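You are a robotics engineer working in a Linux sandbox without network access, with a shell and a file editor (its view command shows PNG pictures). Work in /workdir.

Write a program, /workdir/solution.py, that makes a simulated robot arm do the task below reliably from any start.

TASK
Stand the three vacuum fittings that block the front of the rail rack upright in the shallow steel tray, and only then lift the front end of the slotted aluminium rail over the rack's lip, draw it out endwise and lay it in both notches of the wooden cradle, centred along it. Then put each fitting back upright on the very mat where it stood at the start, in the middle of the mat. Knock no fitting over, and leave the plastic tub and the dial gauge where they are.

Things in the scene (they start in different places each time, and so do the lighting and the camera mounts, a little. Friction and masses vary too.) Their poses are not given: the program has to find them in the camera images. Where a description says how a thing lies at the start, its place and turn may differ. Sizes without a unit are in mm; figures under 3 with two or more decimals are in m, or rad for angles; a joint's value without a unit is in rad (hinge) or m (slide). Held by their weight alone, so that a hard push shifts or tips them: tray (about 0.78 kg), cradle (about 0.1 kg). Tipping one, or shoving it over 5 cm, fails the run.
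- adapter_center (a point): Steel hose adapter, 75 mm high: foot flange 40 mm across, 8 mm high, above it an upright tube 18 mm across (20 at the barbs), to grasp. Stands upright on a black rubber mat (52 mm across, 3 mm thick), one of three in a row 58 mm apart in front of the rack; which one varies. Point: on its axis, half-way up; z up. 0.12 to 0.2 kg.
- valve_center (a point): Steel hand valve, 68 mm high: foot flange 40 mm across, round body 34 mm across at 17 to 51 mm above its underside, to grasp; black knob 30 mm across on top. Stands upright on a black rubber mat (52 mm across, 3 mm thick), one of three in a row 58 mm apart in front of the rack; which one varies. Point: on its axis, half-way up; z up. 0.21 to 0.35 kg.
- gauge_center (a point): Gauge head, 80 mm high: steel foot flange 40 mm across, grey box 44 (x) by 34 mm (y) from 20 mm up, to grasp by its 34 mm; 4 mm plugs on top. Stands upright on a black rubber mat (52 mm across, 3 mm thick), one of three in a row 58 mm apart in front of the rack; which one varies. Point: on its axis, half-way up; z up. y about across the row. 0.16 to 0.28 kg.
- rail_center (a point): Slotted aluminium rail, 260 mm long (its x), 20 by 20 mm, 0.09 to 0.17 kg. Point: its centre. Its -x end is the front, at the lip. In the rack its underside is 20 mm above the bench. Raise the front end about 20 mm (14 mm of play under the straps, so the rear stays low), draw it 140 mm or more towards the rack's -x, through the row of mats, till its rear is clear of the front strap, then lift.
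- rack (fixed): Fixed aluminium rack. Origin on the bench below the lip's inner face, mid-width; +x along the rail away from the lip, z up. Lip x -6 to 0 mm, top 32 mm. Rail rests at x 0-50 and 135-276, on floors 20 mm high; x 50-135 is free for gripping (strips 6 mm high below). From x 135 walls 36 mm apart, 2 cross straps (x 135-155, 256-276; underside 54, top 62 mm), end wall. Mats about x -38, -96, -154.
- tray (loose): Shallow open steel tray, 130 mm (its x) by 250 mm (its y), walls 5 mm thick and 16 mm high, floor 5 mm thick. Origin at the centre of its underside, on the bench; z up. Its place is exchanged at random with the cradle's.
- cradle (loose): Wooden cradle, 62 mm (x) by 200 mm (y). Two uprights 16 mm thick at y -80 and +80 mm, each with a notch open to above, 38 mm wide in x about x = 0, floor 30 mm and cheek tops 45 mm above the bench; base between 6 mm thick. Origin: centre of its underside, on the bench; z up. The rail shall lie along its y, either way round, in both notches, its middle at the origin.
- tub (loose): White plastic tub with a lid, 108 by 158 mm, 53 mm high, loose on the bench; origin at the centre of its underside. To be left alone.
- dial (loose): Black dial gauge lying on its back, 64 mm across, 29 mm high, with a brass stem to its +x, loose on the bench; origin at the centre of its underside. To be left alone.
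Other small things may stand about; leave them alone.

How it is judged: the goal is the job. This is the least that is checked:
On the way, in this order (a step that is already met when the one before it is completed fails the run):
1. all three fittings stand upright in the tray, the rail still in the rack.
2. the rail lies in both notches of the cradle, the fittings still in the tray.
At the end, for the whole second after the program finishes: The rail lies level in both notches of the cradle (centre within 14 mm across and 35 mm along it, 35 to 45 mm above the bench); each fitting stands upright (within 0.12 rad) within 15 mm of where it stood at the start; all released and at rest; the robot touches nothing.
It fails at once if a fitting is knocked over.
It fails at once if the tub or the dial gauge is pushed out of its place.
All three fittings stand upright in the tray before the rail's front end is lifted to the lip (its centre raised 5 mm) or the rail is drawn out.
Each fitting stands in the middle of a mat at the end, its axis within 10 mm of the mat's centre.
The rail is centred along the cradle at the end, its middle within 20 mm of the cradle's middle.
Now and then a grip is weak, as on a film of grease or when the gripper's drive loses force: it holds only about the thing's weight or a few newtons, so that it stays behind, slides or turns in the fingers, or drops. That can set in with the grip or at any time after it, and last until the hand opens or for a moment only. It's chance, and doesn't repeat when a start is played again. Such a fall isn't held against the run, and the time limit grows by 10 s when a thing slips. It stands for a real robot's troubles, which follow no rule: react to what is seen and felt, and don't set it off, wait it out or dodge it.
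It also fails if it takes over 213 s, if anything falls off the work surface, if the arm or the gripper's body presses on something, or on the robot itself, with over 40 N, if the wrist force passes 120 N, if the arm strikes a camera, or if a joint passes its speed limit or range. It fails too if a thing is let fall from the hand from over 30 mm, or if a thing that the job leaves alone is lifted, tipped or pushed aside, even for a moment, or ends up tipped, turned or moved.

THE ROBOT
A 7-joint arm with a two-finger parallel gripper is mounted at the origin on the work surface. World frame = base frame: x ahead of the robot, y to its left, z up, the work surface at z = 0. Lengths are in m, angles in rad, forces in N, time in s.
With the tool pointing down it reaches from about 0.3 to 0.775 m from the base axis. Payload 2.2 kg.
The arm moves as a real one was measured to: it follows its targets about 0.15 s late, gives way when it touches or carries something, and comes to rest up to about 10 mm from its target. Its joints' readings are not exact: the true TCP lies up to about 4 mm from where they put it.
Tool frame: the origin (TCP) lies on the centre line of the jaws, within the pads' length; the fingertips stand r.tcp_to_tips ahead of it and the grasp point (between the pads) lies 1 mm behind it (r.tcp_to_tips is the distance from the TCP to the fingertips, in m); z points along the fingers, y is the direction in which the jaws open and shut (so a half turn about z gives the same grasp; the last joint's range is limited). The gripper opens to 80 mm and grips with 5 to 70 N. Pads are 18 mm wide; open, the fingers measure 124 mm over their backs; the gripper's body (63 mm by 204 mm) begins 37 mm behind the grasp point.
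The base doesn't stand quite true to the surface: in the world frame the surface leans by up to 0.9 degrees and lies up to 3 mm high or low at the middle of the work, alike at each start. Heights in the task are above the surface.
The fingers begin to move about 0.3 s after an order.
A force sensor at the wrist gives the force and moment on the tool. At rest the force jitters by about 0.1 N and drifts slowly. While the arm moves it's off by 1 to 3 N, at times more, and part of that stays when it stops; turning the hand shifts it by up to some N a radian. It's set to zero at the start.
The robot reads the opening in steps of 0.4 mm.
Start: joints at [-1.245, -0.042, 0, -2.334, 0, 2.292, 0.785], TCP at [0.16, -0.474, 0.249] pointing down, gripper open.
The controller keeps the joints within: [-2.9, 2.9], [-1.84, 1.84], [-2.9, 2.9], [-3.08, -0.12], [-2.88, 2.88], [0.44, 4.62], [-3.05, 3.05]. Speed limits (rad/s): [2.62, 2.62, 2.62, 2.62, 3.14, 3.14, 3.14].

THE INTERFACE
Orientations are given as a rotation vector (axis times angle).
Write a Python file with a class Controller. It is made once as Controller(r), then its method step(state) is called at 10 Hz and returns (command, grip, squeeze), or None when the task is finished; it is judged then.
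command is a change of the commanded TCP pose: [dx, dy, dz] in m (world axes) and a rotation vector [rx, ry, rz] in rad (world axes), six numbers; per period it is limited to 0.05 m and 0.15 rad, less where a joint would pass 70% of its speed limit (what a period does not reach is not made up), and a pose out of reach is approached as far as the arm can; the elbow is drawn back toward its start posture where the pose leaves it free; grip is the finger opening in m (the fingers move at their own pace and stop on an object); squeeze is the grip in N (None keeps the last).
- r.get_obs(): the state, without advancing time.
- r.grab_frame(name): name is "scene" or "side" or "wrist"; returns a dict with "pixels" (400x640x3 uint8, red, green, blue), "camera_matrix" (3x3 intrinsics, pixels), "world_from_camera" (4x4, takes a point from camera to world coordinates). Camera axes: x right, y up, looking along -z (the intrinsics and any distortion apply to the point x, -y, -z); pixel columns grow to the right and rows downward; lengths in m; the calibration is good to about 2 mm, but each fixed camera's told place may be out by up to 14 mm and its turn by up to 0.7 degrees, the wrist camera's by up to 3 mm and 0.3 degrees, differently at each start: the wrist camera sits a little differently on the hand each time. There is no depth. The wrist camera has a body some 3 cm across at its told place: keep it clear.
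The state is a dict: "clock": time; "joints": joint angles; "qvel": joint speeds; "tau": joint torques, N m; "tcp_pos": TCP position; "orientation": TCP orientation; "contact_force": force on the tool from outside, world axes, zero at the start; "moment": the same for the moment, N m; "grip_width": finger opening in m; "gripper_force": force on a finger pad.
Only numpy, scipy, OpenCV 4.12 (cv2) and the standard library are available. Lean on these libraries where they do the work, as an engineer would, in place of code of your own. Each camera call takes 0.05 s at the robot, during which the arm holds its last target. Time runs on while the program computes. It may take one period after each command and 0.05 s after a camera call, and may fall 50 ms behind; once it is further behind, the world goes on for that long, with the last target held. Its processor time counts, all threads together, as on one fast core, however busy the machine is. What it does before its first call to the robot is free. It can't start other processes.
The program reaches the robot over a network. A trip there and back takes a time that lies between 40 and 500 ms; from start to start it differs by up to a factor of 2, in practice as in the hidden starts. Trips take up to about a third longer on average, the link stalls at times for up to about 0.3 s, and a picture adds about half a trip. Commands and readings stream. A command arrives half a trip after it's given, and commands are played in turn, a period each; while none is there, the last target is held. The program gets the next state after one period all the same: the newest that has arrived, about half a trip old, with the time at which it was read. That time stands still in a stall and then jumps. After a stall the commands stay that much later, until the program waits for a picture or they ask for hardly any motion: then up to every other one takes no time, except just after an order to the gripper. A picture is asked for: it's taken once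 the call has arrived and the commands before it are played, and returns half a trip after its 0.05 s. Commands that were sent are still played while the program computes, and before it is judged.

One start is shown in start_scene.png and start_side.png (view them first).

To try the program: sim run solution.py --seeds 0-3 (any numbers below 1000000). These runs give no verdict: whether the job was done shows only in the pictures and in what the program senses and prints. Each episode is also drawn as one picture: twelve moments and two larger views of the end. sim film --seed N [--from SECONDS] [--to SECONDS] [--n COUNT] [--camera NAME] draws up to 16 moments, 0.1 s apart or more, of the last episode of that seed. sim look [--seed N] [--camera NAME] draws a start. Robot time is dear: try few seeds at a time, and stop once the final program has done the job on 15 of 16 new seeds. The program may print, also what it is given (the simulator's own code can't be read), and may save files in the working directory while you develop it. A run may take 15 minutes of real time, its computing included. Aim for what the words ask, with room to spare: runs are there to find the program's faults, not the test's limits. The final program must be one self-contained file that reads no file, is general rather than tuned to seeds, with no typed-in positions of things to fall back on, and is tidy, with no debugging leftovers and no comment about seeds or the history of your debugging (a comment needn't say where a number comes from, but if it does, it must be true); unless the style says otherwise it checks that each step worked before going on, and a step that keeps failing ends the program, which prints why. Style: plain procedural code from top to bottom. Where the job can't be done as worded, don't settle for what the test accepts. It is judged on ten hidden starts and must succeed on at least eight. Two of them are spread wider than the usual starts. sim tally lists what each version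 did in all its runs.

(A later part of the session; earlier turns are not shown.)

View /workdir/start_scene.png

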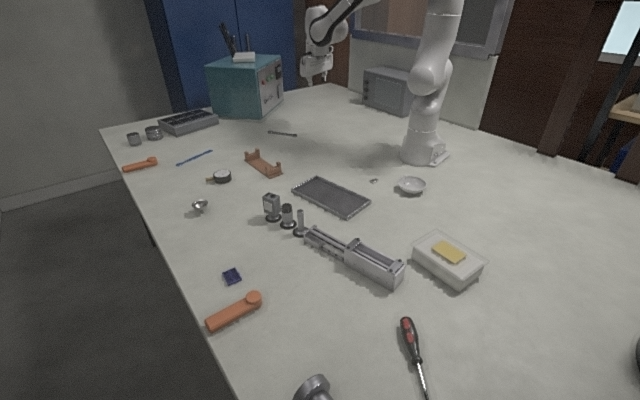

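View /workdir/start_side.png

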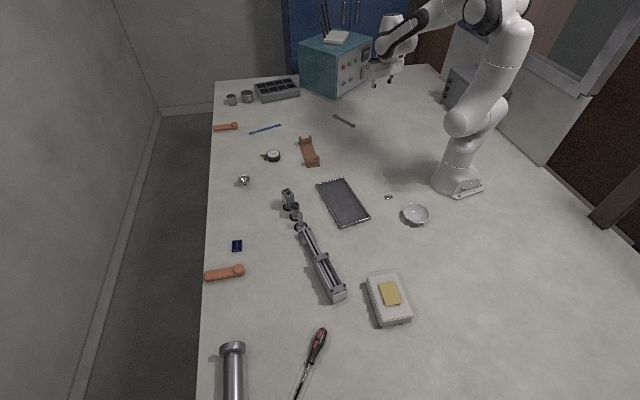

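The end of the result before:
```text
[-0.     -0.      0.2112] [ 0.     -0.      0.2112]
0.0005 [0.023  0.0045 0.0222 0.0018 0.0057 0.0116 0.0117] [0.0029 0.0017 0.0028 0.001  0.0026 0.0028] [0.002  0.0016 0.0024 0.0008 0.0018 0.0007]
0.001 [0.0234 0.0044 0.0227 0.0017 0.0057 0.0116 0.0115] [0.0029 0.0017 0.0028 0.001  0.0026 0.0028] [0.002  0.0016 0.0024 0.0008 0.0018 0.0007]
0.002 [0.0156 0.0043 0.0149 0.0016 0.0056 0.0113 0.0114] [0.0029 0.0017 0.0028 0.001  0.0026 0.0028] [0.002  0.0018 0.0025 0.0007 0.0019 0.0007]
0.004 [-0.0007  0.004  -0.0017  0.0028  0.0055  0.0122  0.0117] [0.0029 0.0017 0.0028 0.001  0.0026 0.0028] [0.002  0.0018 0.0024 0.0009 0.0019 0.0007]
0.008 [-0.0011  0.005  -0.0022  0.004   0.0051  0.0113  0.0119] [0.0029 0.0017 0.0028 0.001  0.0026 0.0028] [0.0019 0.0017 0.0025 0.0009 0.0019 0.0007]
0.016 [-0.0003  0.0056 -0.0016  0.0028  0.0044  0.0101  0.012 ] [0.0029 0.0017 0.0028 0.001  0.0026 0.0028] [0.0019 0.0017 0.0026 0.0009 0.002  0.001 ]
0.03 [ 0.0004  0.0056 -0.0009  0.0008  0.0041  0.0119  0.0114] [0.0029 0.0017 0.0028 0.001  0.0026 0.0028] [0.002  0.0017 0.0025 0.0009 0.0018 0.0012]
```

```bash
cd /workdir; cat > vis.py <<'E'
"""Park three fittings in the tray, move the rail from its rack to the cradle, put the fittings back.

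Things are found by matching their edges to pictures from the wrist camera. Every function that
moves the arm is a generator which yields one command per period; job() tells the whole story.
A pose is (x, y, z, yaw, pitch). Lengths are in m.
"""
from itertools import permutations
from types import SimpleNamespace

import cv2
import numpy as np
from scipy.optimize import minimize
from scipy.spatial.transform import Rotation

cv2.setNumThreads(1)

MM = 0.001


# ---------------------------------------------------------------- poses

def axes(pose):
    """Rotation matrix of a pose. A positive pitch raises the thing's -x end."""
    return Rotation.from_euler("ZY", pose[3:5]).as_matrix()


def to_world(pose, points):
    return np.asarray(points) @ axes(pose).T + pose[:3]


def to_local(pose, points):
    return (np.asarray(points) - pose[:3]) @ axes(pose)


def shifted(pose, x=0.0, y=0.0, z=0.0):
    """The pose moved along its own axes."""
    return np.r_[to_world(pose, [x, y, z]), pose[3:]]


def half_turn_near(yaw, reference):
    """Of yaw and its opposite, the one nearer to the reference."""
    return reference + (yaw - reference + np.pi / 2) % np.pi - np.pi / 2


# ---------------------------------------------------------------- edge models
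# A model has one row per edge point: position, outward normal, and the side that is brighter
# (OUTSIDE, INSIDE or EITHER). The builders take mm.

OUTSIDE, INSIDE, EITHER = 1, -1, 0


def line(start, end, z, brighter=EITHER, spacing=3.0):
    """A level edge whose outside is on the right."""
    run = np.subtract(end, start)
    length = np.hypot(*run)
    count = max(2, round(length / spacing))
    return np.array([[*(start + run * (i + 0.5) / count) * MM, z * MM,
                      run[1] / length, -run[0] / length, 0, brighter] for i in range(count)])


def sides(x0, x1, half_width, z, brighter=EITHER, spacing=3.0):
    return np.vstack([line((x0, -half_width), (x1, -half_width), z, brighter, spacing),
                      line((x1, half_width), (x0, half_width), z, brighter, spacing)])


def ends(half_length, y0, y1, z, brighter=EITHER, spacing=3.0, x=0.0):
    return np.vstack([line((x + half_length, y0), (x + half_length, y1), z, brighter, spacing),
                      line((x - half_length, y1), (x - half_length, y0), z, brighter, spacing)])


def box(x0, x1, half_width, z, brighter=EITHER, spacing=3.0):
    return np.vstack([sides(x0, x1, half_width, z, brighter, spacing),
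                      ends((x1 - x0) / 2, -half_width, half_width, z, brighter, spacing, (x0 + x1) / 2)])


def circle(radius, z, brighter=EITHER, x=0.0, y=0.0, count=32):
    turns = np.arange(count) * 2 * np.pi / count
    return np.array([[(x + radius * c) * MM, (y + radius * s) * MM, z * MM, c, s, 0, brighter]
                     for c, s in zip(np.cos(turns), np.sin(turns))])


RACK_EDGES = np.vstack([box(135, 155, 24, 62), box(256, 276, 24, 62), box(-6, 0, 24, 32)]
                       + [circle(4, 64, OUTSIDE, x, y, 16) for x in (145, 266) for y in (-21, 21)])
MAT_X = (-38, -96, -154)
MAT_EDGES = circle(26, 3, OUTSIDE, count=48)
FULL_RACK_EDGES = np.vstack([box(135, 155, 24, 62), box(256, 276, 24, 62),
                             sides(15, 125, 3, 40, OUTSIDE), sides(165, 245, 3, 40, OUTSIDE)]
                            + [circle(26, 3, OUTSIDE, x) for x in MAT_X])
RAIL_EDGES = np.vstack([sides(-128, 128, 3, 10, OUTSIDE), sides(-128, 128, 10, 10, EITHER, 5.0),
                        ends(130, -2, 2, 10, OUTSIDE, 0.4), ends(130, -10, 10, 10, EITHER, 2.0)])
TRAY_EDGES = np.vstack([box(-65, 65, 125, 15, EITHER, 5.0), box(-60, 60, 120, 15, EITHER, 10.0)])
CRADLE_EDGES = np.vstack([ends(31, -68, 68, 6, INSIDE), sides(-18, 18, 100, 6, INSIDE, 1.5),
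                          ends(31, 74, 86, 45, INSIDE), ends(31, -86, -74, 45, INSIDE)])
FITTING_EDGES = {
    "gauge": np.vstack([box(-22, 22, 17, 76), circle(8, 80, OUTSIDE, 6, count=24),
                        box(-19, -9, 10, 80, OUTSIDE)]),
    "adapter": np.vstack([circle(9, 75), circle(20, 8)]),
    "valve": np.vstack([circle(14, 68, OUTSIDE, count=48), circle(17, 51, count=16), circle(20, 8, count=24)]),
}


# ---------------------------------------------------------------- vision

FINGER_ROW = 300            # the fingers stay below this row of the wrist picture
EDGE_CONTRAST = 0.03        # relative change of brightness per pixel that counts as half an edge


def make_view(frame, camera_shift, opening):
    """Camera pose and edge images of a wrist picture, with the fingers blanked out."""
    pixels = frame["pixels"].astype(np.float32)
    grey = pixels.mean(axis=2)
    grey /= np.median(grey)
    redness = 2 * (pixels[..., 0] - pixels[..., 2]) / (pixels[..., 0] + pixels[..., 2] + 20)
    valid = np.zeros(grey.shape, np.float32)
    valid[3:FINGER_ROW, 3:-3] = 1
    gap = max(0, int(opening / MM * 1.9) - 20)
    valid[FINGER_ROW:-3, 290 - gap:290 + gap] = 1
    slopes = {}
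    for channel, image in (("grey", np.log(grey + 0.3)), ("red", redness)):
        image = cv2.GaussianBlur(image, (0, 0), 1.2)
        slopes[channel] = np.dstack(np.gradient(image)[::-1]) * valid[..., None]
    mount = frame["world_from_camera"]
    return SimpleNamespace(images={"grey": np.log(grey + 0.3), "red": redness}, slopes=slopes, valid=valid, pixels=frame["pixels"],
                           eye=mount[:3, 3] + mount[:3, :3] @ camera_shift,
                           lens=frame["camera_matrix"] @ np.diag([1, -1, -1]) @ mount[:3, :3].T)


def project(view, points):
    rays = (points - view.eye) @ view.lens.T
    return (rays[..., :2] / np.maximum(rays[..., 2:], 0.01)).astype(np.float32)


def sample(image, pixels):
    return cv2.remap(image, pixels, None, cv2.INTER_LINEAR)


def level_grid(centre, half_size, cell, z):
    """World points of a level raster; its columns run along x and its rows along y."""
    nx, ny = np.ceil(np.broadcast_to(half_size, 2) / cell)
    x, y = np.meshgrid(centre[0] + cell * np.arange(-nx, nx + 1), centre[1] + cell * np.arange(-ny, ny + 1))
    return np.dstack([x, y, np.full_like(x, z)])


def edge_map(views, grid, channel):
    """Edges of all views laid on a raster: two planes of direction, two of doubled direction."""
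    total, weights = 0.0, 1e-3
    for view in views:
        pixels = project(view, grid)
        dy, dx = np.gradient(cv2.GaussianBlur(sample(view.images[channel], pixels), (0, 0), 0.9))
        size = np.hypot(dx, dy) + 1e-6
        steepness = (view.eye[2] - grid[..., 2]) / np.linalg.norm(view.eye - grid, axis=2)
        weight = cv2.erode(sample(view.valid, pixels), np.ones((5, 5))) * steepness ** 8
        planes = np.dstack([dx, dy, (dx * dx - dy * dy) / size, 2 * dx * dy / size])
        total = total + planes * (weight / (size + EDGE_CONTRAST))[..., None]
        weights = weights + weight
    return (total / weights[..., None]).astype(np.float32)


def search(views, model, centre, reach, yaws, cell, channel="grey"):
    """Best level pose of a model within reach of a centre, by template matching; also its score."""
    margin = int(np.hypot(model[:, 0], model[:, 1]).max() / cell) + 2
    scores = [0.0] * len(yaws)
    for z in np.unique(model[:, 2]):
        grid = level_grid(centre, np.add(reach, margin * cell), cell, centre[2] + z)
        edges = edge_map(views, grid, channel)
        part = model[model[:, 2] == z]
        for i, yaw in enumerate(yaws):
            spots = (part[:, 0] + 1j * part[:, 1]) * np.exp(1j * yaw) / cell + margin * (1 + 1j)
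            normals = (part[:, 3] + 1j * part[:, 4]) * np.exp(1j * yaw)
            signed, unsigned = normals * part[:, 6], normals ** 2 * (part[:, 6] == EITHER)
            template = np.zeros((2 * margin + 1, 2 * margin + 1, 4), np.float32)
            np.add.at(template, (np.rint(spots.imag).astype(int), np.rint(spots.real).astype(int)),
                      np.c_[signed.real, signed.imag, unsigned.real, unsigned.imag])
            used = template.any(axis=(0, 1))
            scores[i] = scores[i] + cv2.matchTemplate(edges[..., used], template[..., used], cv2.TM_CCORR)
    scores = np.array(scores)
    i, row, column = np.unravel_index(scores.argmax(), scores.shape)
    return np.r_[grid[row + margin, column + margin, :2], centre[2], yaws[i], 0.0], scores.max() / len(model)


def edge_score(views, model, pose, channel="grey"):
    """How well the model's visible edges lie on edges in the views, from about 0 to 1."""
    turn = axes(pose)
    points = model[:, :3] @ turn.T + pose[:3]
    tangents = np.c_[-model[:, 4], model[:, 3], model[:, 5]] @ turn.T
    total = seen = 0.0
    for view in views:
        pixels = project(view, points)
        tx, ty = (project(view, points + MM * tangents) - pixels).T
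        dx, dy = sample(view.slopes[channel], pixels[None])[0].T / (np.hypot(tx, ty) + 1e-9)
        across, along = dy * tx - dx * ty, dx * tx + dy * ty
        match = np.where(model[:, 6] == EITHER, np.abs(across) - np.abs(along), across * model[:, 6])
        total += np.sum(match / (np.hypot(across, along) + EDGE_CONTRAST))
        seen += sample(view.valid, pixels[None]).sum()
    return total / max(seen, 0.2 * len(model))


def refine(views, model, pose, steps, channel="grey"):
    """Polish a pose in those of its own x, y, z, yaw, pitch that have a step; also give the score."""
    basis = np.diag(steps)[np.nonzero(steps)]

    def varied(amounts):
        change = amounts @ basis
        return np.r_[to_world(pose, change[:3]), pose[3:] + change[3:]]

    simplex = np.vstack([np.zeros(len(basis)), np.eye(len(basis))])
    best = minimize(lambda amounts: -edge_score(views, model, varied(amounts), channel), simplex[0],
                    method="Nelder-Mead", options={"initial_simplex": simplex, "xatol": 0.05, "fatol": 1e-3})
    return varied(best.x), -best.fun


def fingertip_calibration(frames, state, tcp_to_tips):
    """Error of the wrist camera's told place, in its own axes, from where it sees the open fingertips."""
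    tip_corner = np.array([5.4 * MM, 0.0, tcp_to_tips])
    tip_gap = state["grip_width"] + 0.6 * MM
    tool = Rotation.from_rotvec(state["orientation"]).as_matrix()
    view = make_view(frames[0], np.zeros(3), 0.0)
    greys = [cv2.GaussianBlur(f["pixels"].mean(axis=2), (0, 0), 0.8) for f in frames]
    brightest = np.max([grey / np.median(grey) for grey in greys], axis=0)
    grid = level_grid((6 * MM, 0), (12 * MM, 60 * MM), 0.1 * MM, tcp_to_tips)
    dark = grid[sample(brightest, project(view, grid @ tool.T + state["tcp_pos"])) < 0.55]
    corners = []
    for side in (-1, 1):
        finger = dark[dark[:, 1] * side > 30 * MM] * [1, side, 1]
        if len(finger) < 1000:
            return np.zeros(3)
        inner = np.percentile(finger[:, 1], 0.5)
        front = np.percentile(finger[finger[:, 1] < inner + 10 * MM, 0], 99.5)
        corners.append([front, side * inner, tcp_to_tips])
    told = (view.eye - state["tcp_pos"]) @ tool
    error = tip_corner - (np.mean(corners, axis=0) - told) * tip_gap / (corners[1][1] - corners[0][1]) - told
    if np.linalg.norm(error) > 7 * MM:
        return np.zeros(3)
    return frames[0]["world_from_camera"][:3, :3].T @ tool @ error
E
cat > t3.py <<'E'
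from vis import *
import pickle,glob,time
np.set_printoptions(precision=4,suppress=True,linewidth=200)
def draw(im,v,m,p,c):
    for u in project(v,to_world(p,m[:,:3])): cv2.circle(im,tuple(int(round(x)) for x in u),0,c,1)
rows=[]
for p in sorted(glob.glob('d/sv_*')):
    F=pickle.load(open(p,'rb'));t=time.time()
    sh=fingertip_calibration([f for o,f in F],F[0][0],.008)
    V=[make_view(f,sh,.08) for o,f in F[1:]];ims=[v.pixels[...,::-1].copy() for v in V]
    print(p,sh*1e3,time.time()-t)
    for m,ch,yaws,c in((FULL_RACK_EDGES,'grey',np.arange(0,3.14,.05),(0,0,255)),(TRAY_EDGES,'grey',np.arange(-1.57,1.57,.06),(0,255,0)),(CRADLE_EDGES,'red',np.arange(-1.57,1.57,.08),(255,255,0))):
        t=time.time();q,s=search(V,m,(.52,-.05,0),(.27,.5),yaws,.004,ch);t1=time.time()
        if m is FULL_RACK_EDGES: m=RACK_EDGES
        q1,s1=search(V,m,q,.012,q[3]+np.arange(-.08,.081,.01),.0015,ch)
        q2,s2=refine(V,m,q1,[.002,.002,.003,.01,0],ch);print('  ',q,round(s,2),q2,round(s2,2),round(t1-t,2),round(time.time()-t1,2))
        for im,v in zip(ims,V): draw(im,v,m,q2,c)
    rows.append(np.hstack(ims[::2]))
cv2.imwrite('m.png',np.vstack(rows[:4]));cv2.imwrite('m2.png',np.vstack(rows[4:]))
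E
OMP_NUM_THREADS=1 python3 t3.py
```

View /workdir/m2.png

```text
d/sv_10031.pkl [ 0.5089 -0.0461 -0.4748] 0.10912632942199707
   [0.62 0.01 0.   1.4  0.  ] 0.44 [ 0.6202  0.0098 -0.0002  1.3837  0.    ] 0.48 1.16 0.59
   [ 0.352  0.214  0.    -0.13   0.   ] 0.64 [ 0.358   0.2086 -0.0008 -0.1136  0.    ] 0.61 0.22 0.08
   [ 0.52  -0.378  0.    -0.21   0.   ] 0.8 [ 0.5196 -0.379  -0.0031 -0.19    0.    ] 0.69 0.3 0.1
d/sv_17279.pkl [-0.8316  1.7897  0.8554] 0.0809016227722168
   [0.68  0.038 0.    1.65  0.   ] 0.34 [0.6891 0.0414 0.     1.6525 0.    ] 0.2 1.13 0.57
   [0.48  0.138 0.    0.17  0.   ] 0.63 [0.4811 0.1463 0.0037 0.138  0.    ] 0.66 0.21 0.07
   [ 0.4   -0.398  0.     0.03   0.   ] 0.83 [ 0.3994 -0.3986 -0.0069  0.0309  0.    ] 0.74 0.29 0.1
d/sv_2132.pkl [ 0.7076  0.7089 -0.2218] 0.0847630500793457
   [0.536 0.018 0.    1.45  0.   ] 0.55 [ 0.5337  0.0205 -0.0004  1.4333  0.    ] 0.52 1.11 0.57
   [ 0.424  0.202  0.    -0.07   0.   ] 0.69 [ 0.4185  0.195   0.005  -0.0675  0.    ] 0.62 0.22 0.08
   [ 0.496 -0.314  0.     0.11   0.   ] 0.8 [ 0.4973 -0.3162 -0.0053  0.0886  0.    ] 0.69 0.29 0.09
d/sv_22133.pkl [-0.4837 -0.0393 -1.0627] 0.08363771438598633
   [0.556 0.102 0.    1.65  0.   ] 0.52 [0.5556 0.1043 0.0004 1.6527 0.    ] 0.53 1.15 0.6
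   [0.412 0.082 0.    0.17  0.   ] 0.68 [0.4186 0.0787 0.0015 0.1761 0.    ] 0.65 0.21 0.08
   [ 0.392 -0.386  0.     0.11   0.   ] 0.79 [ 0.3902 -0.3853 -0.0024  0.0982  0.    ] 0.67 0.29 0.1
d/sv_27110.pkl [1.7511 1.3332 0.4648] 0.0781240463256836
   [ 0.676 -0.014  0.     1.45   0.   ] 0.3 [ 0.6804 -0.0146 -0.0013  1.4432  0.    ] 0.51 1.15 0.59
   [ 0.54   0.066  0.    -0.01   0.   ] 0.64 [ 0.5322  0.0609  0.0012 -0.0164  0.    ] 0.59 0.22 0.08
   [ 0.484 -0.382  0.    -0.05   0.   ] 0.77 [ 0.4828 -0.3823 -0.0005 -0.0509  0.    ] 0.65 0.3 0.09
d/sv_63380.pkl [-1.3743  0.4113 -2.298 ] 0.0761716365814209
   [0.58  0.018 0.    1.5   0.   ] 0.58 [ 0.5836  0.0164 -0.0009  1.5084  0.    ] 0.47 1.13 0.6
   [0.464 0.222 0.    0.17  0.   ] 0.63 [ 0.4563  0.2208 -0.0013  0.1566  0.    ] 0.6 0.23 0.08
   [ 0.508 -0.29   0.    -0.13   0.   ] 0.82 [ 0.5087 -0.2909 -0.0072 -0.0864  0.    ] 0.72 0.29 0.1
d/sv_86977.pkl [-0.3562 -1.5783  1.9433] 0.07967925071716309
   [0.684 0.058 0.    1.5   0.   ] 0.34 [ 0.6882  0.0586 -0.0013  1.5229  0.    ] 0.5 1.14 0.59
   [ 0.588 -0.31   0.    -0.01   0.   ] 0.63 [ 0.5817 -0.3067 -0.0023  0.0387  0.    ] 0.54 0.22 0.08
   [0.572 0.23  0.    0.11  0.   ] 0.78 [0.5704 0.2289 0.0072 0.0764 0.    ] 0.66 0.3 0.09
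d/sv_87074.pkl [-0.9468 -2.5611  1.2376] 0.0831003189086914
   [0.576 0.098 0.    1.45  0.   ] 0.44 [0.5804 0.0988 0.0009 1.4723 0.    ] 0.49 1.13 0.58
   [ 0.508 -0.302  0.    -0.01   0.   ] 0.64 [ 0.5113 -0.2967 -0.0048 -0.0242  0.    ] 0.62 0.22 0.08
   [ 0.496  0.186  0.    -0.05   0.   ] 0.79 [ 0.4954  0.1863  0.0062 -0.0757  0.    ] 0.67 0.3 0.1
```

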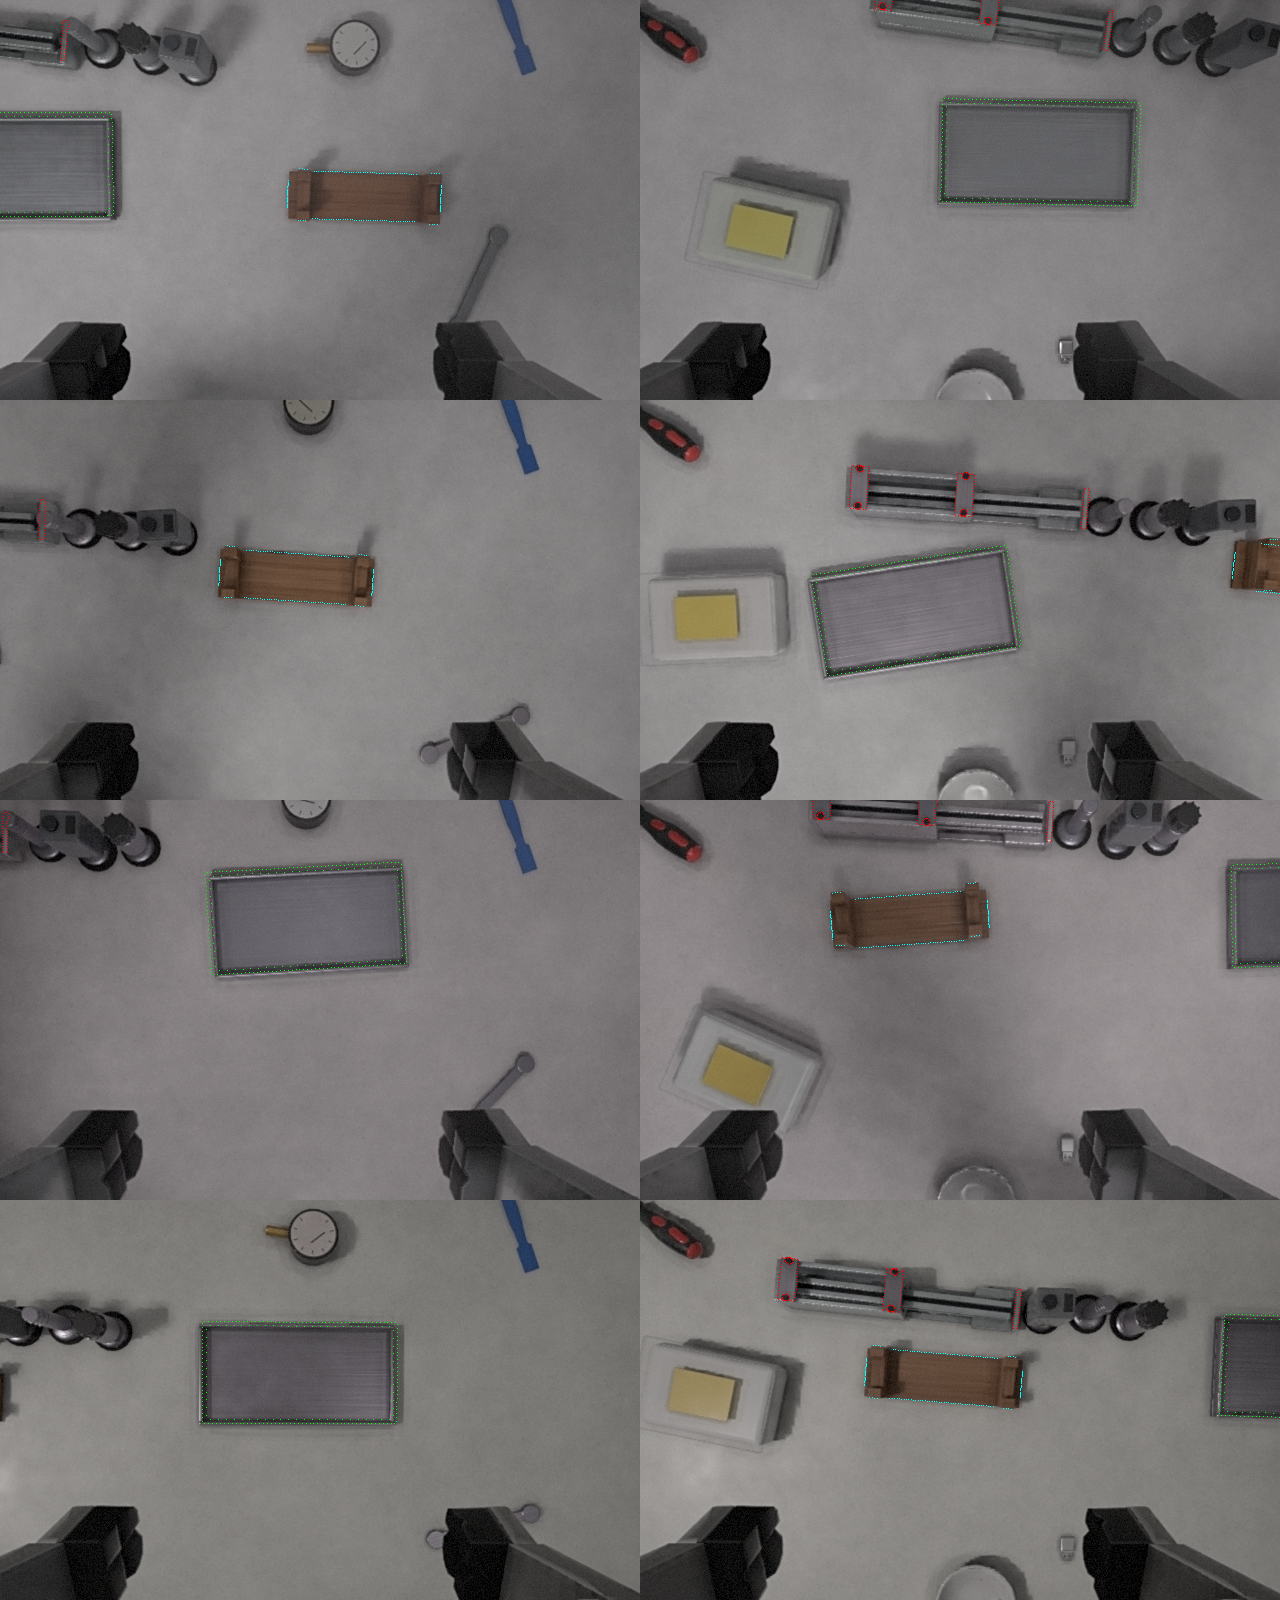

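```bash
cd /workdir; cat > job.py <<'E'


# ---------------------------------------------------------------- motion

PERIOD = 0.1
FAST, CARRY, SLOW, TOUCH = 0.35, 0.16, 0.07, 0.018      # speeds
LEVER = 0.3                 # a turn of 1 rad counts as this much travel
TRAVEL_HEIGHT = 0.125       # TCP height at which the empty hand clears everything
SQUEEZE = 50
FULLY_OPEN = 0.08
TRIM_LIMIT = np.array([0.015] * 3 + [0.05] * 3)
ALL_AXES, NO_AXES, NOT_HEIGHT = np.ones(6), np.zeros(6), np.array([1, 1, 0, 1, 1, 1])


class Failure(Exception):
    """A step cannot be done; the program ends."""


class Slip(Exception):
    """The held thing is not where it should be; it has to be put down and taken again."""


def tool_rotation(pose):
    return Rotation.from_euler("ZYX", [pose[3], pose[4], np.pi])


def connect(r):
    """The robot, what it last reported, and what it was last told."""
    state = r.get_obs()
    turn = Rotation.from_rotvec(state["orientation"])
    aim = np.r_[state["tcp_pos"], turn.as_euler("ZYX")[:2]]
    return SimpleNamespace(r=r, state=state, aim=aim, recent_aims=[aim] * 7, trim=np.zeros(6),
                           sent=(state["tcp_pos"], turn), grip=FULLY_OPEN, camera_shift=np.zeros(3))


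def error_from(bot, pose):
    """Shift and turn that would bring the hand to a pose."""
    turn = tool_rotation(pose) * Rotation.from_rotvec(bot.state["orientation"]).inv()
    return np.r_[pose[:3] - bot.state["tcp_pos"], turn.as_rotvec()]


def hand_pose(bot):
    return np.r_[bot.state["tcp_pos"], Rotation.from_rotvec(bot.state["orientation"]).as_euler("ZYX")[:2]]


def travel(change):
    return np.linalg.norm(change * [1, 1, 1, LEVER, LEVER], axis=-1)


def tick(bot, aim, trimmed=ALL_AXES):
    """Aim at a pose for one period. The trim integrates away the hand's distance from its recent path."""
    bot.aim = aim
    bot.recent_aims = bot.recent_aims[1:] + [aim]
    place, turn = aim[:3] + bot.trim[:3], Rotation.from_rotvec(bot.trim[3:]) * tool_rotation(aim)
    command = np.r_[place - bot.sent[0], (turn * bot.sent[1].inv()).as_rotvec()]
    bot.sent = place, turn
    clock = bot.state["clock"]
    yield command, bot.grip, SQUEEZE
    if bot.state["clock"] > clock:
        path = np.linspace(bot.recent_aims[:-1], bot.recent_aims[1:], 20).reshape(-1, 5)
        nearest = path[travel(path - hand_pose(bot)).argmin()]
        bot.trim = np.clip(bot.trim + 0.18 * trimmed * error_from(bot, nearest), -TRIM_LIMIT, TRIM_LIMIT)


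def wait(bot, seconds, trimmed=ALL_AXES):
    for _ in range(round(seconds / PERIOD)):
        yield from tick(bot, bot.aim, trimmed)


def path_through(corners, speed):
    """One pose per period along straight legs, with the start, the end and the corners smoothed."""
    corners = np.array(corners)
    distance = np.r_[0, np.cumsum(travel(np.diff(corners, axis=0)) + 1e-9)]
    window = np.hanning(7 if speed > CARRY else 5)
    marks = np.linspace(0, distance[-1], int(distance[-1] / speed / PERIOD) + 2)
    marks = np.pad(marks, len(window) - 3, mode="edge")
    marks = np.r_[marks, marks[-1]]
    return np.array([np.convolve(np.interp(marks, distance, column), window / window.sum(), "valid")
                     for column in corners.T]).T


def move(bot, corners, speed, check=None, trimmed=ALL_AXES):
    for pose in path_through([bot.aim, *corners], speed):
        yield from tick(bot, pose, trimmed)
        if check:
            check()


def settle(bot, tolerance=1.5 * MM, check=None):
    """Wait a short while for the hand to reach its aim."""
    for _ in range(20):
        yield from tick(bot, bot.aim)
        if check:
            check()
        error = error_from(bot, bot.aim)
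        if np.linalg.norm(error[:3]) < tolerance and 0.13 * np.linalg.norm(error[3:]) < tolerance:
            return


def at_height(pose, z):
    return np.r_[pose[:2], z, pose[3:]]


def work_fingers(bot, opening):
    """Open or close the fingers and wait until they have arrived or stopped."""
    bot.grip = opening
    widths = [bot.state["grip_width"]]
    for _ in range(30):
        clock = bot.state["clock"]
        yield from tick(bot, bot.aim, NO_AXES)
        if bot.state["clock"] > clock:
            widths.append(bot.state["grip_width"])
        stopped = abs(widths[-1] - widths[0]) > 2 * MM and np.ptp(widths[-3:]) < 0.5 * MM
        if stopped or abs(widths[-1] - opening) < 2 * MM:
            return


def snap(bot):
    return make_view(bot.r.grab_frame("wrist"), bot.camera_shift, bot.state["grip_width"])


def look_down(bot, pose, height):
    """Rise clear, bring the wrist camera straight above a pose and take a picture."""
    camera_ahead, camera_above, camera_tilt = 0.067, 0.084, 0.32
    camera = np.r_[pose[:2], height, half_turn_near(pose[3], EASY_YAW), -camera_tilt]
    corners = [shifted(camera, -camera_ahead, 0, -camera_above)]
    if bot.aim[2] < TRAVEL_HEIGHT:
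        yield from move(bot, [at_height(bot.aim, TRAVEL_HEIGHT)], CARRY)
    yield from move(bot, corners, FAST)
    yield from wait(bot, 0.3)
    return snap(bot)


# ---------------------------------------------------------------- finding things

EASY_YAW = 1.0              # hand yaws within a quarter turn of this keep the last joint well in range
WORK_CENTRE, WORK_REACH = (0.52, -0.05, 0.0), (0.28, 0.52)


def require(score, least, what):
    if score < least:
        raise Failure(f"cannot find {what} (match {score:.2f})")


def survey(bot):
    """Sweep the bench from high up; calibrate the camera and find the rack, tray and cradle roughly."""
    state, frames = bot.state, [bot.r.grab_frame("wrist")]
    for y in (-0.28, -0.04, 0.2):
        yield from move(bot, [np.array([0.49, y, 0.48, 0, -0.38])], FAST)
        yield from wait(bot, 0.3)
        frames.append(bot.r.grab_frame("wrist"))
    bot.camera_shift = fingertip_calibration(frames, state, bot.r.tcp_to_tips)
    views = [make_view(frame, bot.camera_shift, FULLY_OPEN) for frame in frames[1:]]
    scene = SimpleNamespace(survey=views)
    scene.rack, score = search(views, FULL_RACK_EDGES, WORK_CENTRE, WORK_REACH, np.arange(-1.6, 4.7, 0.06), 4 * MM)
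    require(score, 0.2, "the rack")
    scene.tray, score = search(views, TRAY_EDGES, WORK_CENTRE, WORK_REACH, HALF_CIRCLE, 4 * MM)
    require(score, 0.3, "the tray")
    scene.cradle, score = search(views, CRADLE_EDGES, WORK_CENTRE, WORK_REACH, HALF_CIRCLE, 4 * MM, "red")
    require(score, 0.3, "the cradle")
    return scene


def pin_down(views, model, rough, what, channel="grey"):
    """Exact place, height and yaw of a thing that is known roughly."""
    pose, _ = search(views, model, rough, 14 * MM, rough[3] + np.arange(-0.07, 0.071, 0.014), 1.5 * MM, channel)
    pose, score = max((refine(views, model, shifted(pose, z=dz), [MM, MM, 2 * MM, 0.008, 0], channel)
                       for dz in (-6 * MM, 0, 6 * MM)), key=lambda fit: fit[1])
    require(score, 0.25, what)
    return pose


def fit_fitting(views, name, near, reach):
    """Pose and score of an upright fitting that stands near a pose, at its height."""
    yaws = [near[3]]
    if name == "gauge":
        yaws = near[3] + np.add.outer([0, np.pi], np.arange(-0.6, 0.61, 0.12)).ravel()
    pose, _ = search(views, FITTING_EDGES[name], near, reach, yaws, MM)
    pose, score = refine(views, FITTING_EDGES[name], pose, [MM, MM, 0, 0.05 * (name == "gauge"), 0])
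    pose[3] = half_turn_near(pose[3], near[3])
    return pose, score


def inspect(bot, scene):
    """Look closely at the cradle, the rack, the row of fittings and the tray."""
    view = yield from look_down(bot, scene.cradle, 0.32)
    scene.cradle = pin_down([view], CRADLE_EDGES, scene.cradle, "the cradle", "red")

    views = []
    for x, height in ((190, 0.34), (70, 0.34), (-60, 0.28), (-130, 0.28)):
        views.append((yield from look_down(bot, shifted(scene.rack, x * MM), height)))
    scene.rack = pin_down(views, RACK_EDGES, scene.rack, "the rack")
    mats = []
    for x in MAT_X:
        mat, _ = search(views[2:], MAT_EDGES, shifted(scene.rack, x * MM), 16 * MM,
                        [half_turn_near(scene.rack[3], EASY_YAW)], MM)
        mat, score = refine(views[2:], MAT_EDGES, mat, [MM, MM, 2 * MM, 0, 0])
        require(score, 0.2, "a mat")
        mats.append(mat)
    fits = [{name: fit_fitting(views[2:], name, shifted(mat, z=MAT_TOP), 10 * MM) for name in FITTINGS} for mat in mats]
    order = max(permutations(FITTINGS), key=lambda names: sum(fit[name][1] for fit, name in zip(fits, names)))
    scene.fittings, scene.homes = {}, {}
    for name, fit, mat in zip(order, fits, mats):
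        scene.fittings[name], score = fit[name]
        require(score, FITTING_MATCH, "the " + name)
        scene.homes[name] = np.r_[shifted(mat, z=MAT_TOP)[:3], scene.fittings[name][3:]]

    view = yield from look_down(bot, scene.tray, 0.36)
    scene.tray = pin_down([view], TRAY_EDGES, scene.tray, "the tray")

    marks = np.array([scene.cradle, shifted(scene.rack, 0.16), *mats, scene.tray])
    weights = np.array([1, 1, 0.6, 0.6, 0.6, 0.3])
    rows = np.c_[marks[:, :2], np.ones(len(marks))] * weights[:, None]
    scene.plane = np.linalg.lstsq(np.vstack([rows, 0.1 * np.eye(2, 3)]), np.r_[marks[:, 2] * weights, 0, 0])[0]
    scene.tray[2] = bench_height(scene, scene.tray)


def bench_height(scene, pose):
    return scene.plane @ [pose[0], pose[1], 1]


# ---------------------------------------------------------------- handling

MAT_TOP, TRAY_FLOOR, TRAY_WALL = 3 * MM, 5 * MM, 16 * MM
CLEARANCE = 13 * MM
ATTEMPTS = 5
FITTING_MATCH = 0.25
HALF_CIRCLE = EASY_YAW + np.arange(-np.pi / 2, np.pi / 2, 0.06)

# Tallest first: in this order the gripper's body never comes down beside a taller neighbour.
FITTINGS = {"gauge": SimpleNamespace(height=80 * MM, width=34 * MM, hold=56 * MM),
            "adapter": SimpleNamespace(height=75 * MM, width=19 * MM, hold=50 * MM),
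            "valve": SimpleNamespace(height=68 * MM, width=34 * MM, hold=39 * MM)}

# Discs (x, y, radius, height of the underside) that cover a carried thing and the fingers on it.
FITTING_OUTLINE = np.array([(0, 0, 22, 0), (0, -28, 12, 30), (0, 28, 12, 30)]) * MM
RAIL_OUTLINE = np.array([(x, 0, 14, -10) for x in range(-120, 121, 20)]
                        + [(x, y, 14, -6) for x in (-30, 0, 30) for y in (-22, 22)]) * MM


def obstacles(scene, carried):
    """Boxes (pose, half length, half width, height) that a carried thing has to clear."""
    boxes = [(shifted(scene.rack, 0.022), 0.028, 0.024, 0.032), (shifted(scene.rack, 0.209), 0.074, 0.025, 0.065),
             (scene.tray, 0.125, 0.065, TRAY_WALL), (scene.cradle, 0.1, 0.031, 0.045)]
    if carried != "rail":
        boxes.append((scene.rail, 0.13, 0.01, 0.01))
    return boxes + [(pose, 0.022, 0.018, FITTINGS[name].height)
                    for name, pose in scene.fittings.items() if name != carried]


def plan_route(boxes, outline, start, goal):
    """Level route for a carried thing, around tall things rather than over them; gives its corners."""
    routes = []
    for out, back in product((0, -0.07, 0.07, -0.12, 0.12), repeat=2):
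        corners = [start, shifted(start, y=out), shifted(goal, y=back), goal]
        path = path_through(corners, CARRY)
        discs = path[:, :1] + 1j * path[:, 1:2] + np.exp(1j * path[:, 3:4]) * (outline[:, 0] + 1j * outline[:, 1])
        margin = np.clip(0.25 * np.minimum(travel(path - start), travel(path - goal)), 3 * MM, 18 * MM)
        z = max(start[2], goal[2])
        for pose, half_length, half_width, height in boxes:
            local = (discs - complex(*pose[:2])) * np.exp(-1j * pose[3])
            gap = np.hypot(np.maximum(abs(local.real) - half_length, 0), np.maximum(abs(local.imag) - half_width, 0))
            close = (gap < outline[:, 2] + margin[:, None]).any(axis=0)
            if close.any():
                z = max(z, pose[2] + height - outline[close, 3].min())
        radius = np.hypot(path[:, 0], path[:, 1])
        beyond_reach = max(radius.max() - 0.75, 0.32 - radius.min(), 0)
        cost = travel(np.diff(path, axis=0)).sum() + 8 * z + 50 * beyond_reach
        routes.append((cost, [np.r_[corner[:2], z + CLEARANCE, corner[3], goal[4]] for corner in corners]))
    return min(routes, key=lambda route: route[0])[1]


def grasp(bot, hand, width):
    """Come down on a thing and close on it. Gives a check that raises Slip once the grip changes."""
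    bot.grip = width + 30 * MM
    yield from move(bot, [at_height(bot.aim, max(bot.aim[2], TRAVEL_HEIGHT)), at_height(hand, TRAVEL_HEIGHT)], FAST)
    yield from settle(bot, 5 * MM)
    yield from move(bot, [hand], SLOW)
    yield from settle(bot)
    yield from work_fingers(bot, 0.0)
    held, force = bot.state["grip_width"], bot.state["contact_force"]
    if abs(held - width) > 4 * MM:
        raise Slip(f"the fingers closed to {held / MM:.0f} mm")

    def check():
        if abs(bot.state["grip_width"] - held) > 3 * MM:
            raise Slip("it left the fingers")
        if np.linalg.norm(bot.state["contact_force"] - force) > 15:
            raise Slip("it caught on something")

    return check


def set_down(bot, z):
    """Lower the hand until the held thing bears on something, at most a little below height z."""
    forces = [bot.state["contact_force"][2]]
    while bot.state["tcp_pos"][2] > z - 5 * MM and bot.aim[2] > z - 20 * MM:
        near = bot.state["tcp_pos"][2] < z + 3 * MM
        yield from tick(bot, at_height(bot.aim, bot.aim[2] - TOUCH * PERIOD), NO_AXES if near else NOT_HEIGHT)
        if bot.state["contact_force"][2] > np.median(forces) + 4:
            break
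        forces.append(bot.state["contact_force"][2])
    yield from tick(bot, at_height(bot.aim, bot.state["tcp_pos"][2] - MM), NO_AXES)


def let_go(bot, width):
    yield from work_fingers(bot, width + 30 * MM)


def tray_spots(scene):
    """Three places on the tray's floor, kept out of the way of the gripper's body at the rack."""
    spots = []
    for x in (-0.072, 0, 0.072):
        choices = [shifted(scene.tray, x, y * MM, TRAY_FLOOR) for y in (0, -14, 14, -28, 28)]
        spots.append(max(choices, key=lambda spot: min(distance_from_rack(scene, spot), 0.15)))
    return sorted(spots, key=lambda spot: -distance_from_rack(scene, spot))


def distance_from_rack(scene, pose):
    """Distance from the stretch of the rack's axis along which the hand works."""
    x, y, _ = to_local(scene.rack, pose[:3])
    return np.hypot(x - np.clip(x, -0.16, 0.12), y)


def move_fitting(bot, scene, name, goal, tolerance):
    """Stand a fitting at the goal, taking it again until it is seen there."""
    size = FITTINGS[name]
    for _ in range(ATTEMPTS):
        start = scene.fittings[name]
        route = plan_route(obstacles(scene, name), FITTING_OUTLINE, start, goal)
        route = [shifted(corner, z=size.hold) for corner in route]
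        try:
            check = yield from grasp(bot, shifted(start, z=size.hold), size.width)
            snap(bot)
            yield from move(bot, route[:1], SLOW, check)
            yield from settle(bot, 4 * MM, check)
            snap(bot)
            yield from move(bot, route[1:], CARRY, check)
            yield from settle(bot, 2.5 * MM, check)
            snap(bot)
            yield from set_down(bot, goal[2] + size.hold)
        except Slip as slip:
            raise Failure(f"{name}: {slip}")
        yield from let_go(bot, size.width)
        near = at_height(bot.aim, goal[2])
        view = yield from look_down(bot, shifted(near, 0.02), 0.26)
        scene.fittings[name], score = fit_fitting([view], name, near, 20 * MM)
        require(score, FITTING_MATCH, "the " + name)
        if np.linalg.norm(scene.fittings[name][:2] - goal[:2]) < tolerance:
            return
    raise Failure(f"the {name} will not stand where it should")


def find_rail(bot, scene):
    views = []
    for x in (-0.06, 0.06):
        views.append((yield from look_down(bot, shifted(scene.rail, x, x / 2), 0.32)))
    pose, _ = search(views, RAIL_EDGES, scene.rail, 25 * MM, scene.rail[3] + np.arange(-0.1, 0.101, 0.02), 1.5 * MM)
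    scene.rail, score = refine(views, RAIL_EDGES, pose, [2 * MM, MM, MM, 0.008, 0.008])
    require(score, 0.25, "the rail")


def move_rail(bot, scene):
    yield from find_rail(bot, scene)
    rail = scene.rail
    goal = shifted(scene.cradle, z=0.04)
    goal[4] = -scene.plane[:2] @ axes(goal)[:2, 0]
    along = 0.105 - to_local(scene.rack, rail[:3])[0]
    hand = lambda pose: shifted(pose, along, 0, 2 * MM)
    try:
        check = yield from grasp(bot, hand(rail), 0.02)
        snap(bot)
        raised = shifted(shifted(rail, 0.13) + [0, 0, MM, 0, 0.068], -0.13)
        yield from move(bot, [hand(raised)], 0.03, check)
        yield from settle(bot, check=check)
        snap(bot)
        drawn = shifted(raised, -0.165)
        yield from move(bot, [hand(drawn)], SLOW, check)
        yield from settle(bot, 4 * MM, check)
        snap(bot)
        route = [hand(c) for c in plan_route(obstacles(scene, "rail"), RAIL_OUTLINE, drawn, goal)]
        yield from move(bot, route[:1], SLOW, check)
        yield from move(bot, route[1:], CARRY, check)
        yield from settle(bot, check=check)
        snap(bot)
        yield from set_down(bot, hand(goal)[2])
    except Slip as slip:
        raise Failure(f"rail: {slip}")
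    yield from let_go(bot, 0.02)
    scene.rail = goal
    yield from find_rail(bot, scene)
    print(to_local(scene.cradle, scene.rail[:3]))


def job(bot):
    scene = yield from survey(bot)
    yield from inspect(bot, scene)
    scene.rail = shifted(scene.rack, 0.138, 0, 0.03)
    for name, spot in zip(FITTINGS, tray_spots(scene)):
        yield from move_fitting(bot, scene, name, spot, 10 * MM)
    yield from move_rail(bot, scene)
    for name in reversed(FITTINGS):
        yield from move_fitting(bot, scene, name, scene.homes[name], 5 * MM)


class Controller:
    def __init__(self, r):
        self.bot = connect(r)
        self.commands = job(self.bot)

    def step(self, state):
        self.bot.state = state
        try:
            return next(self.commands, None)
        except Failure as failure:
            print("Giving up:", failure)
            return None
E
python3 - <<'E'
s=open('vis.py').read()
s=s.replace("import permutations","import permutations, product")
a=s.index("TRAY_EDGES =");b=s.index("FITTING_EDGES =")
s=s[:a]+'''# The tray and the cradle are modelled with x along their length, like the rail.
TRAY_EDGES = np.vstack([box(-125, 125, 65, 15, EITHER, 5.0), box(-120, 120, 60, 15, EITHER, 10.0)])
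CRADLE_EDGES = np.vstack([sides(-68, 68, 31, 6, INSIDE), ends(100, -18, 18, 6, INSIDE, 1.5),
                          sides(74, 86, 31, 45, INSIDE), sides(-86, -74, 31, 45, INSIDE)])
'''+s[b:]
open('solution.py','w').write(s+open('job.py').read())
E
cat > devtail.py <<'E'

# ---- development logging
import pickle as _pk, sys as _sys
np.set_printoptions(precision=4,suppress=True,linewidth=200)
_D=dict(log=[],frames=[],fits=[])
def _wrap(n):
    f=globals()[n]
    def g(*a,**k):
        o=f(*a,**k); _D['fits'].append((n,_D['bot'].state['clock'],[x for x in a if isinstance(x,str)],[v.eye for v in a[0]],a[1] if n=='refine' else None,o)); return o
    globals()[n]=g
for _n in('refine','fit_fitting'): _wrap(_n)
class _R:
    def __init__(s,r): s.r=r; s.tcp_to_tips=r.tcp_to_tips; s.get_obs=r.get_obs
    def grab_frame(s,n):
        f=s.r.grab_frame(n); _D['frames'].append((_D['bot'].state,f,_sys._getframe(2).f_code.co_name)); return f
_C=Controller
class Controller(_C):
    def __init__(s,r):
        super().__init__(_R(r)); _D['bot']=s.bot; s.scene=None; s.nf=0; s.nl=0; s.nt=0; s.f=None
    def step(s,st):
        o=super().step(st)
        g=s.commands;names=[]
        if g.gi_frame: s.scene=g.gi_frame.f_locals.get('scene')
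        while g is not None and g.gi_frame: names.append(g.gi_code.co_name); g=g.gi_yieldfrom
        _D['log'].append((st,s.bot.aim,s.bot.trim,'/'.join(names[1:-1])))
        if s.f is None:
            s.id=int(_D['frames'][0][1]['pixels'].astype(int).sum()%100000); print('id',s.id); s.f=open('d/run_%d.pkl'%s.id,'wb')
        sc={k:v for k,v in vars(s.scene).items() if k!='survey'} if s.scene else None
        _pk.dump((_D['log'][-1],_D['frames'][s.nf:],_D['fits'][s.nt:],sc,s.bot.camera_shift),s.f); s.f.flush()
        s.nf=len(_D['frames']); s.nt=len(_D['fits'])
        return o
E
cat > ld.py <<'E'
import pickle,sys,numpy as np,cv2
from solution import *
np.set_printoptions(precision=1,suppress=True,linewidth=220)
def load(i):
    f=open(f'd/run_{i}.pkl','rb');L=[];F=[];T=[];S=[]
    while True:
        try: l,fr,t,sc,sh=pickle.load(f)
        except Exception: break
        L.append(l);F+=fr;T+=t;S.append(sc)
    return L,F,T,S,sh
if __name__=='__main__':
    L,F,T,S,sh=load(sys.argv[1]);mode=sys.argv[2]
    if mode in('log','ph'):
        a,b=map(float,sys.argv[3:5]) if len(sys.argv)>3 else (0,999)
        for i,(st,aim,trim,n) in enumerate(L):
            if a<=st['clock']<=b and (mode=='log' or i==len(L)-1 or L[i+1][3]!=n):
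                e=error_from(SimpleNamespace(state=st),aim)
                print(f"{st['clock']:.1f}",n.replace('move_',''),st['tcp_pos']*1e3,'e',e*1e3,'F',st['contact_force'],'M',(st['moment']*1e3).round(),f"w{st['grip_width']*1e3:.1f} g{st['gripper_force']:.1f}")
    if mode=='fits':
        for n,t,s,eyes,m,o in T:
            if n=='fit_fitting' or len(m) not in [len(x) for x in FITTING_EDGES.values()]: print(f'{t:.1f}',n,s,None if m is None else len(m),o[0]*1e3,round(o[1],2))
        print({k:(v*1e3 if isinstance(v,np.ndarray) else {a:b*1e3 for a,b in v.items()} if isinstance(v,dict) else len(v)) for k,v in S[-1].items()},sh*1e3)
    if mode=='pics':
        a,b=map(float,sys.argv[3:5]) if len(sys.argv)>3 else (0,999)
        ims=[]
        for st,f,n in F:
            if not a<=st['clock']<=b: continue
            v=make_view(f,sh,.08);im=cv2.convertScaleAbs(f['pixels'][...,::-1],alpha=1.3)
            for nn,t,s,eyes,m,o in T:
                if nn=='refine' and any(np.allclose(e,v.eye) for e in eyes) and o[1]>.3:
                    for u in project(v,to_world(o[0],m[:,:3])): cv2.circle(im,(int(round(u[0])),int(round(u[1]))),1,(0,0,255),-1)
            im=im[:,100:500].copy();cv2.putText(im,f"{st['clock']:.1f} {n}",(5,15),0,.5,(0,255,255));ims.append(im)
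        while len(ims)%5: ims.append(ims[0]*0)
        cv2.imwrite('m.png',np.vstack([np.hstack(ims[i:i+5]) for i in range(0,len(ims),5)]))
E
cat solution.py devtail.py > dev.py; time sim run dev.py --seeds 0
```

```text
seed 0: ran (167.72 s, 3.89 s of it while the program computed)
  peaks (forces smoothed over 0.04 s; joint_speed as a share of its limit): {'wrist_N': 10.8, 'joint_speed': 0.51}
  printed:
    id 44008
    [ 0.0108 -0.0022  0.0443]
seed 0 drawn, picture: /workdir/pics/film_11_0.png
1 run

real	2m6.811s
user	0m0.029s
sys	0m0.000s
```

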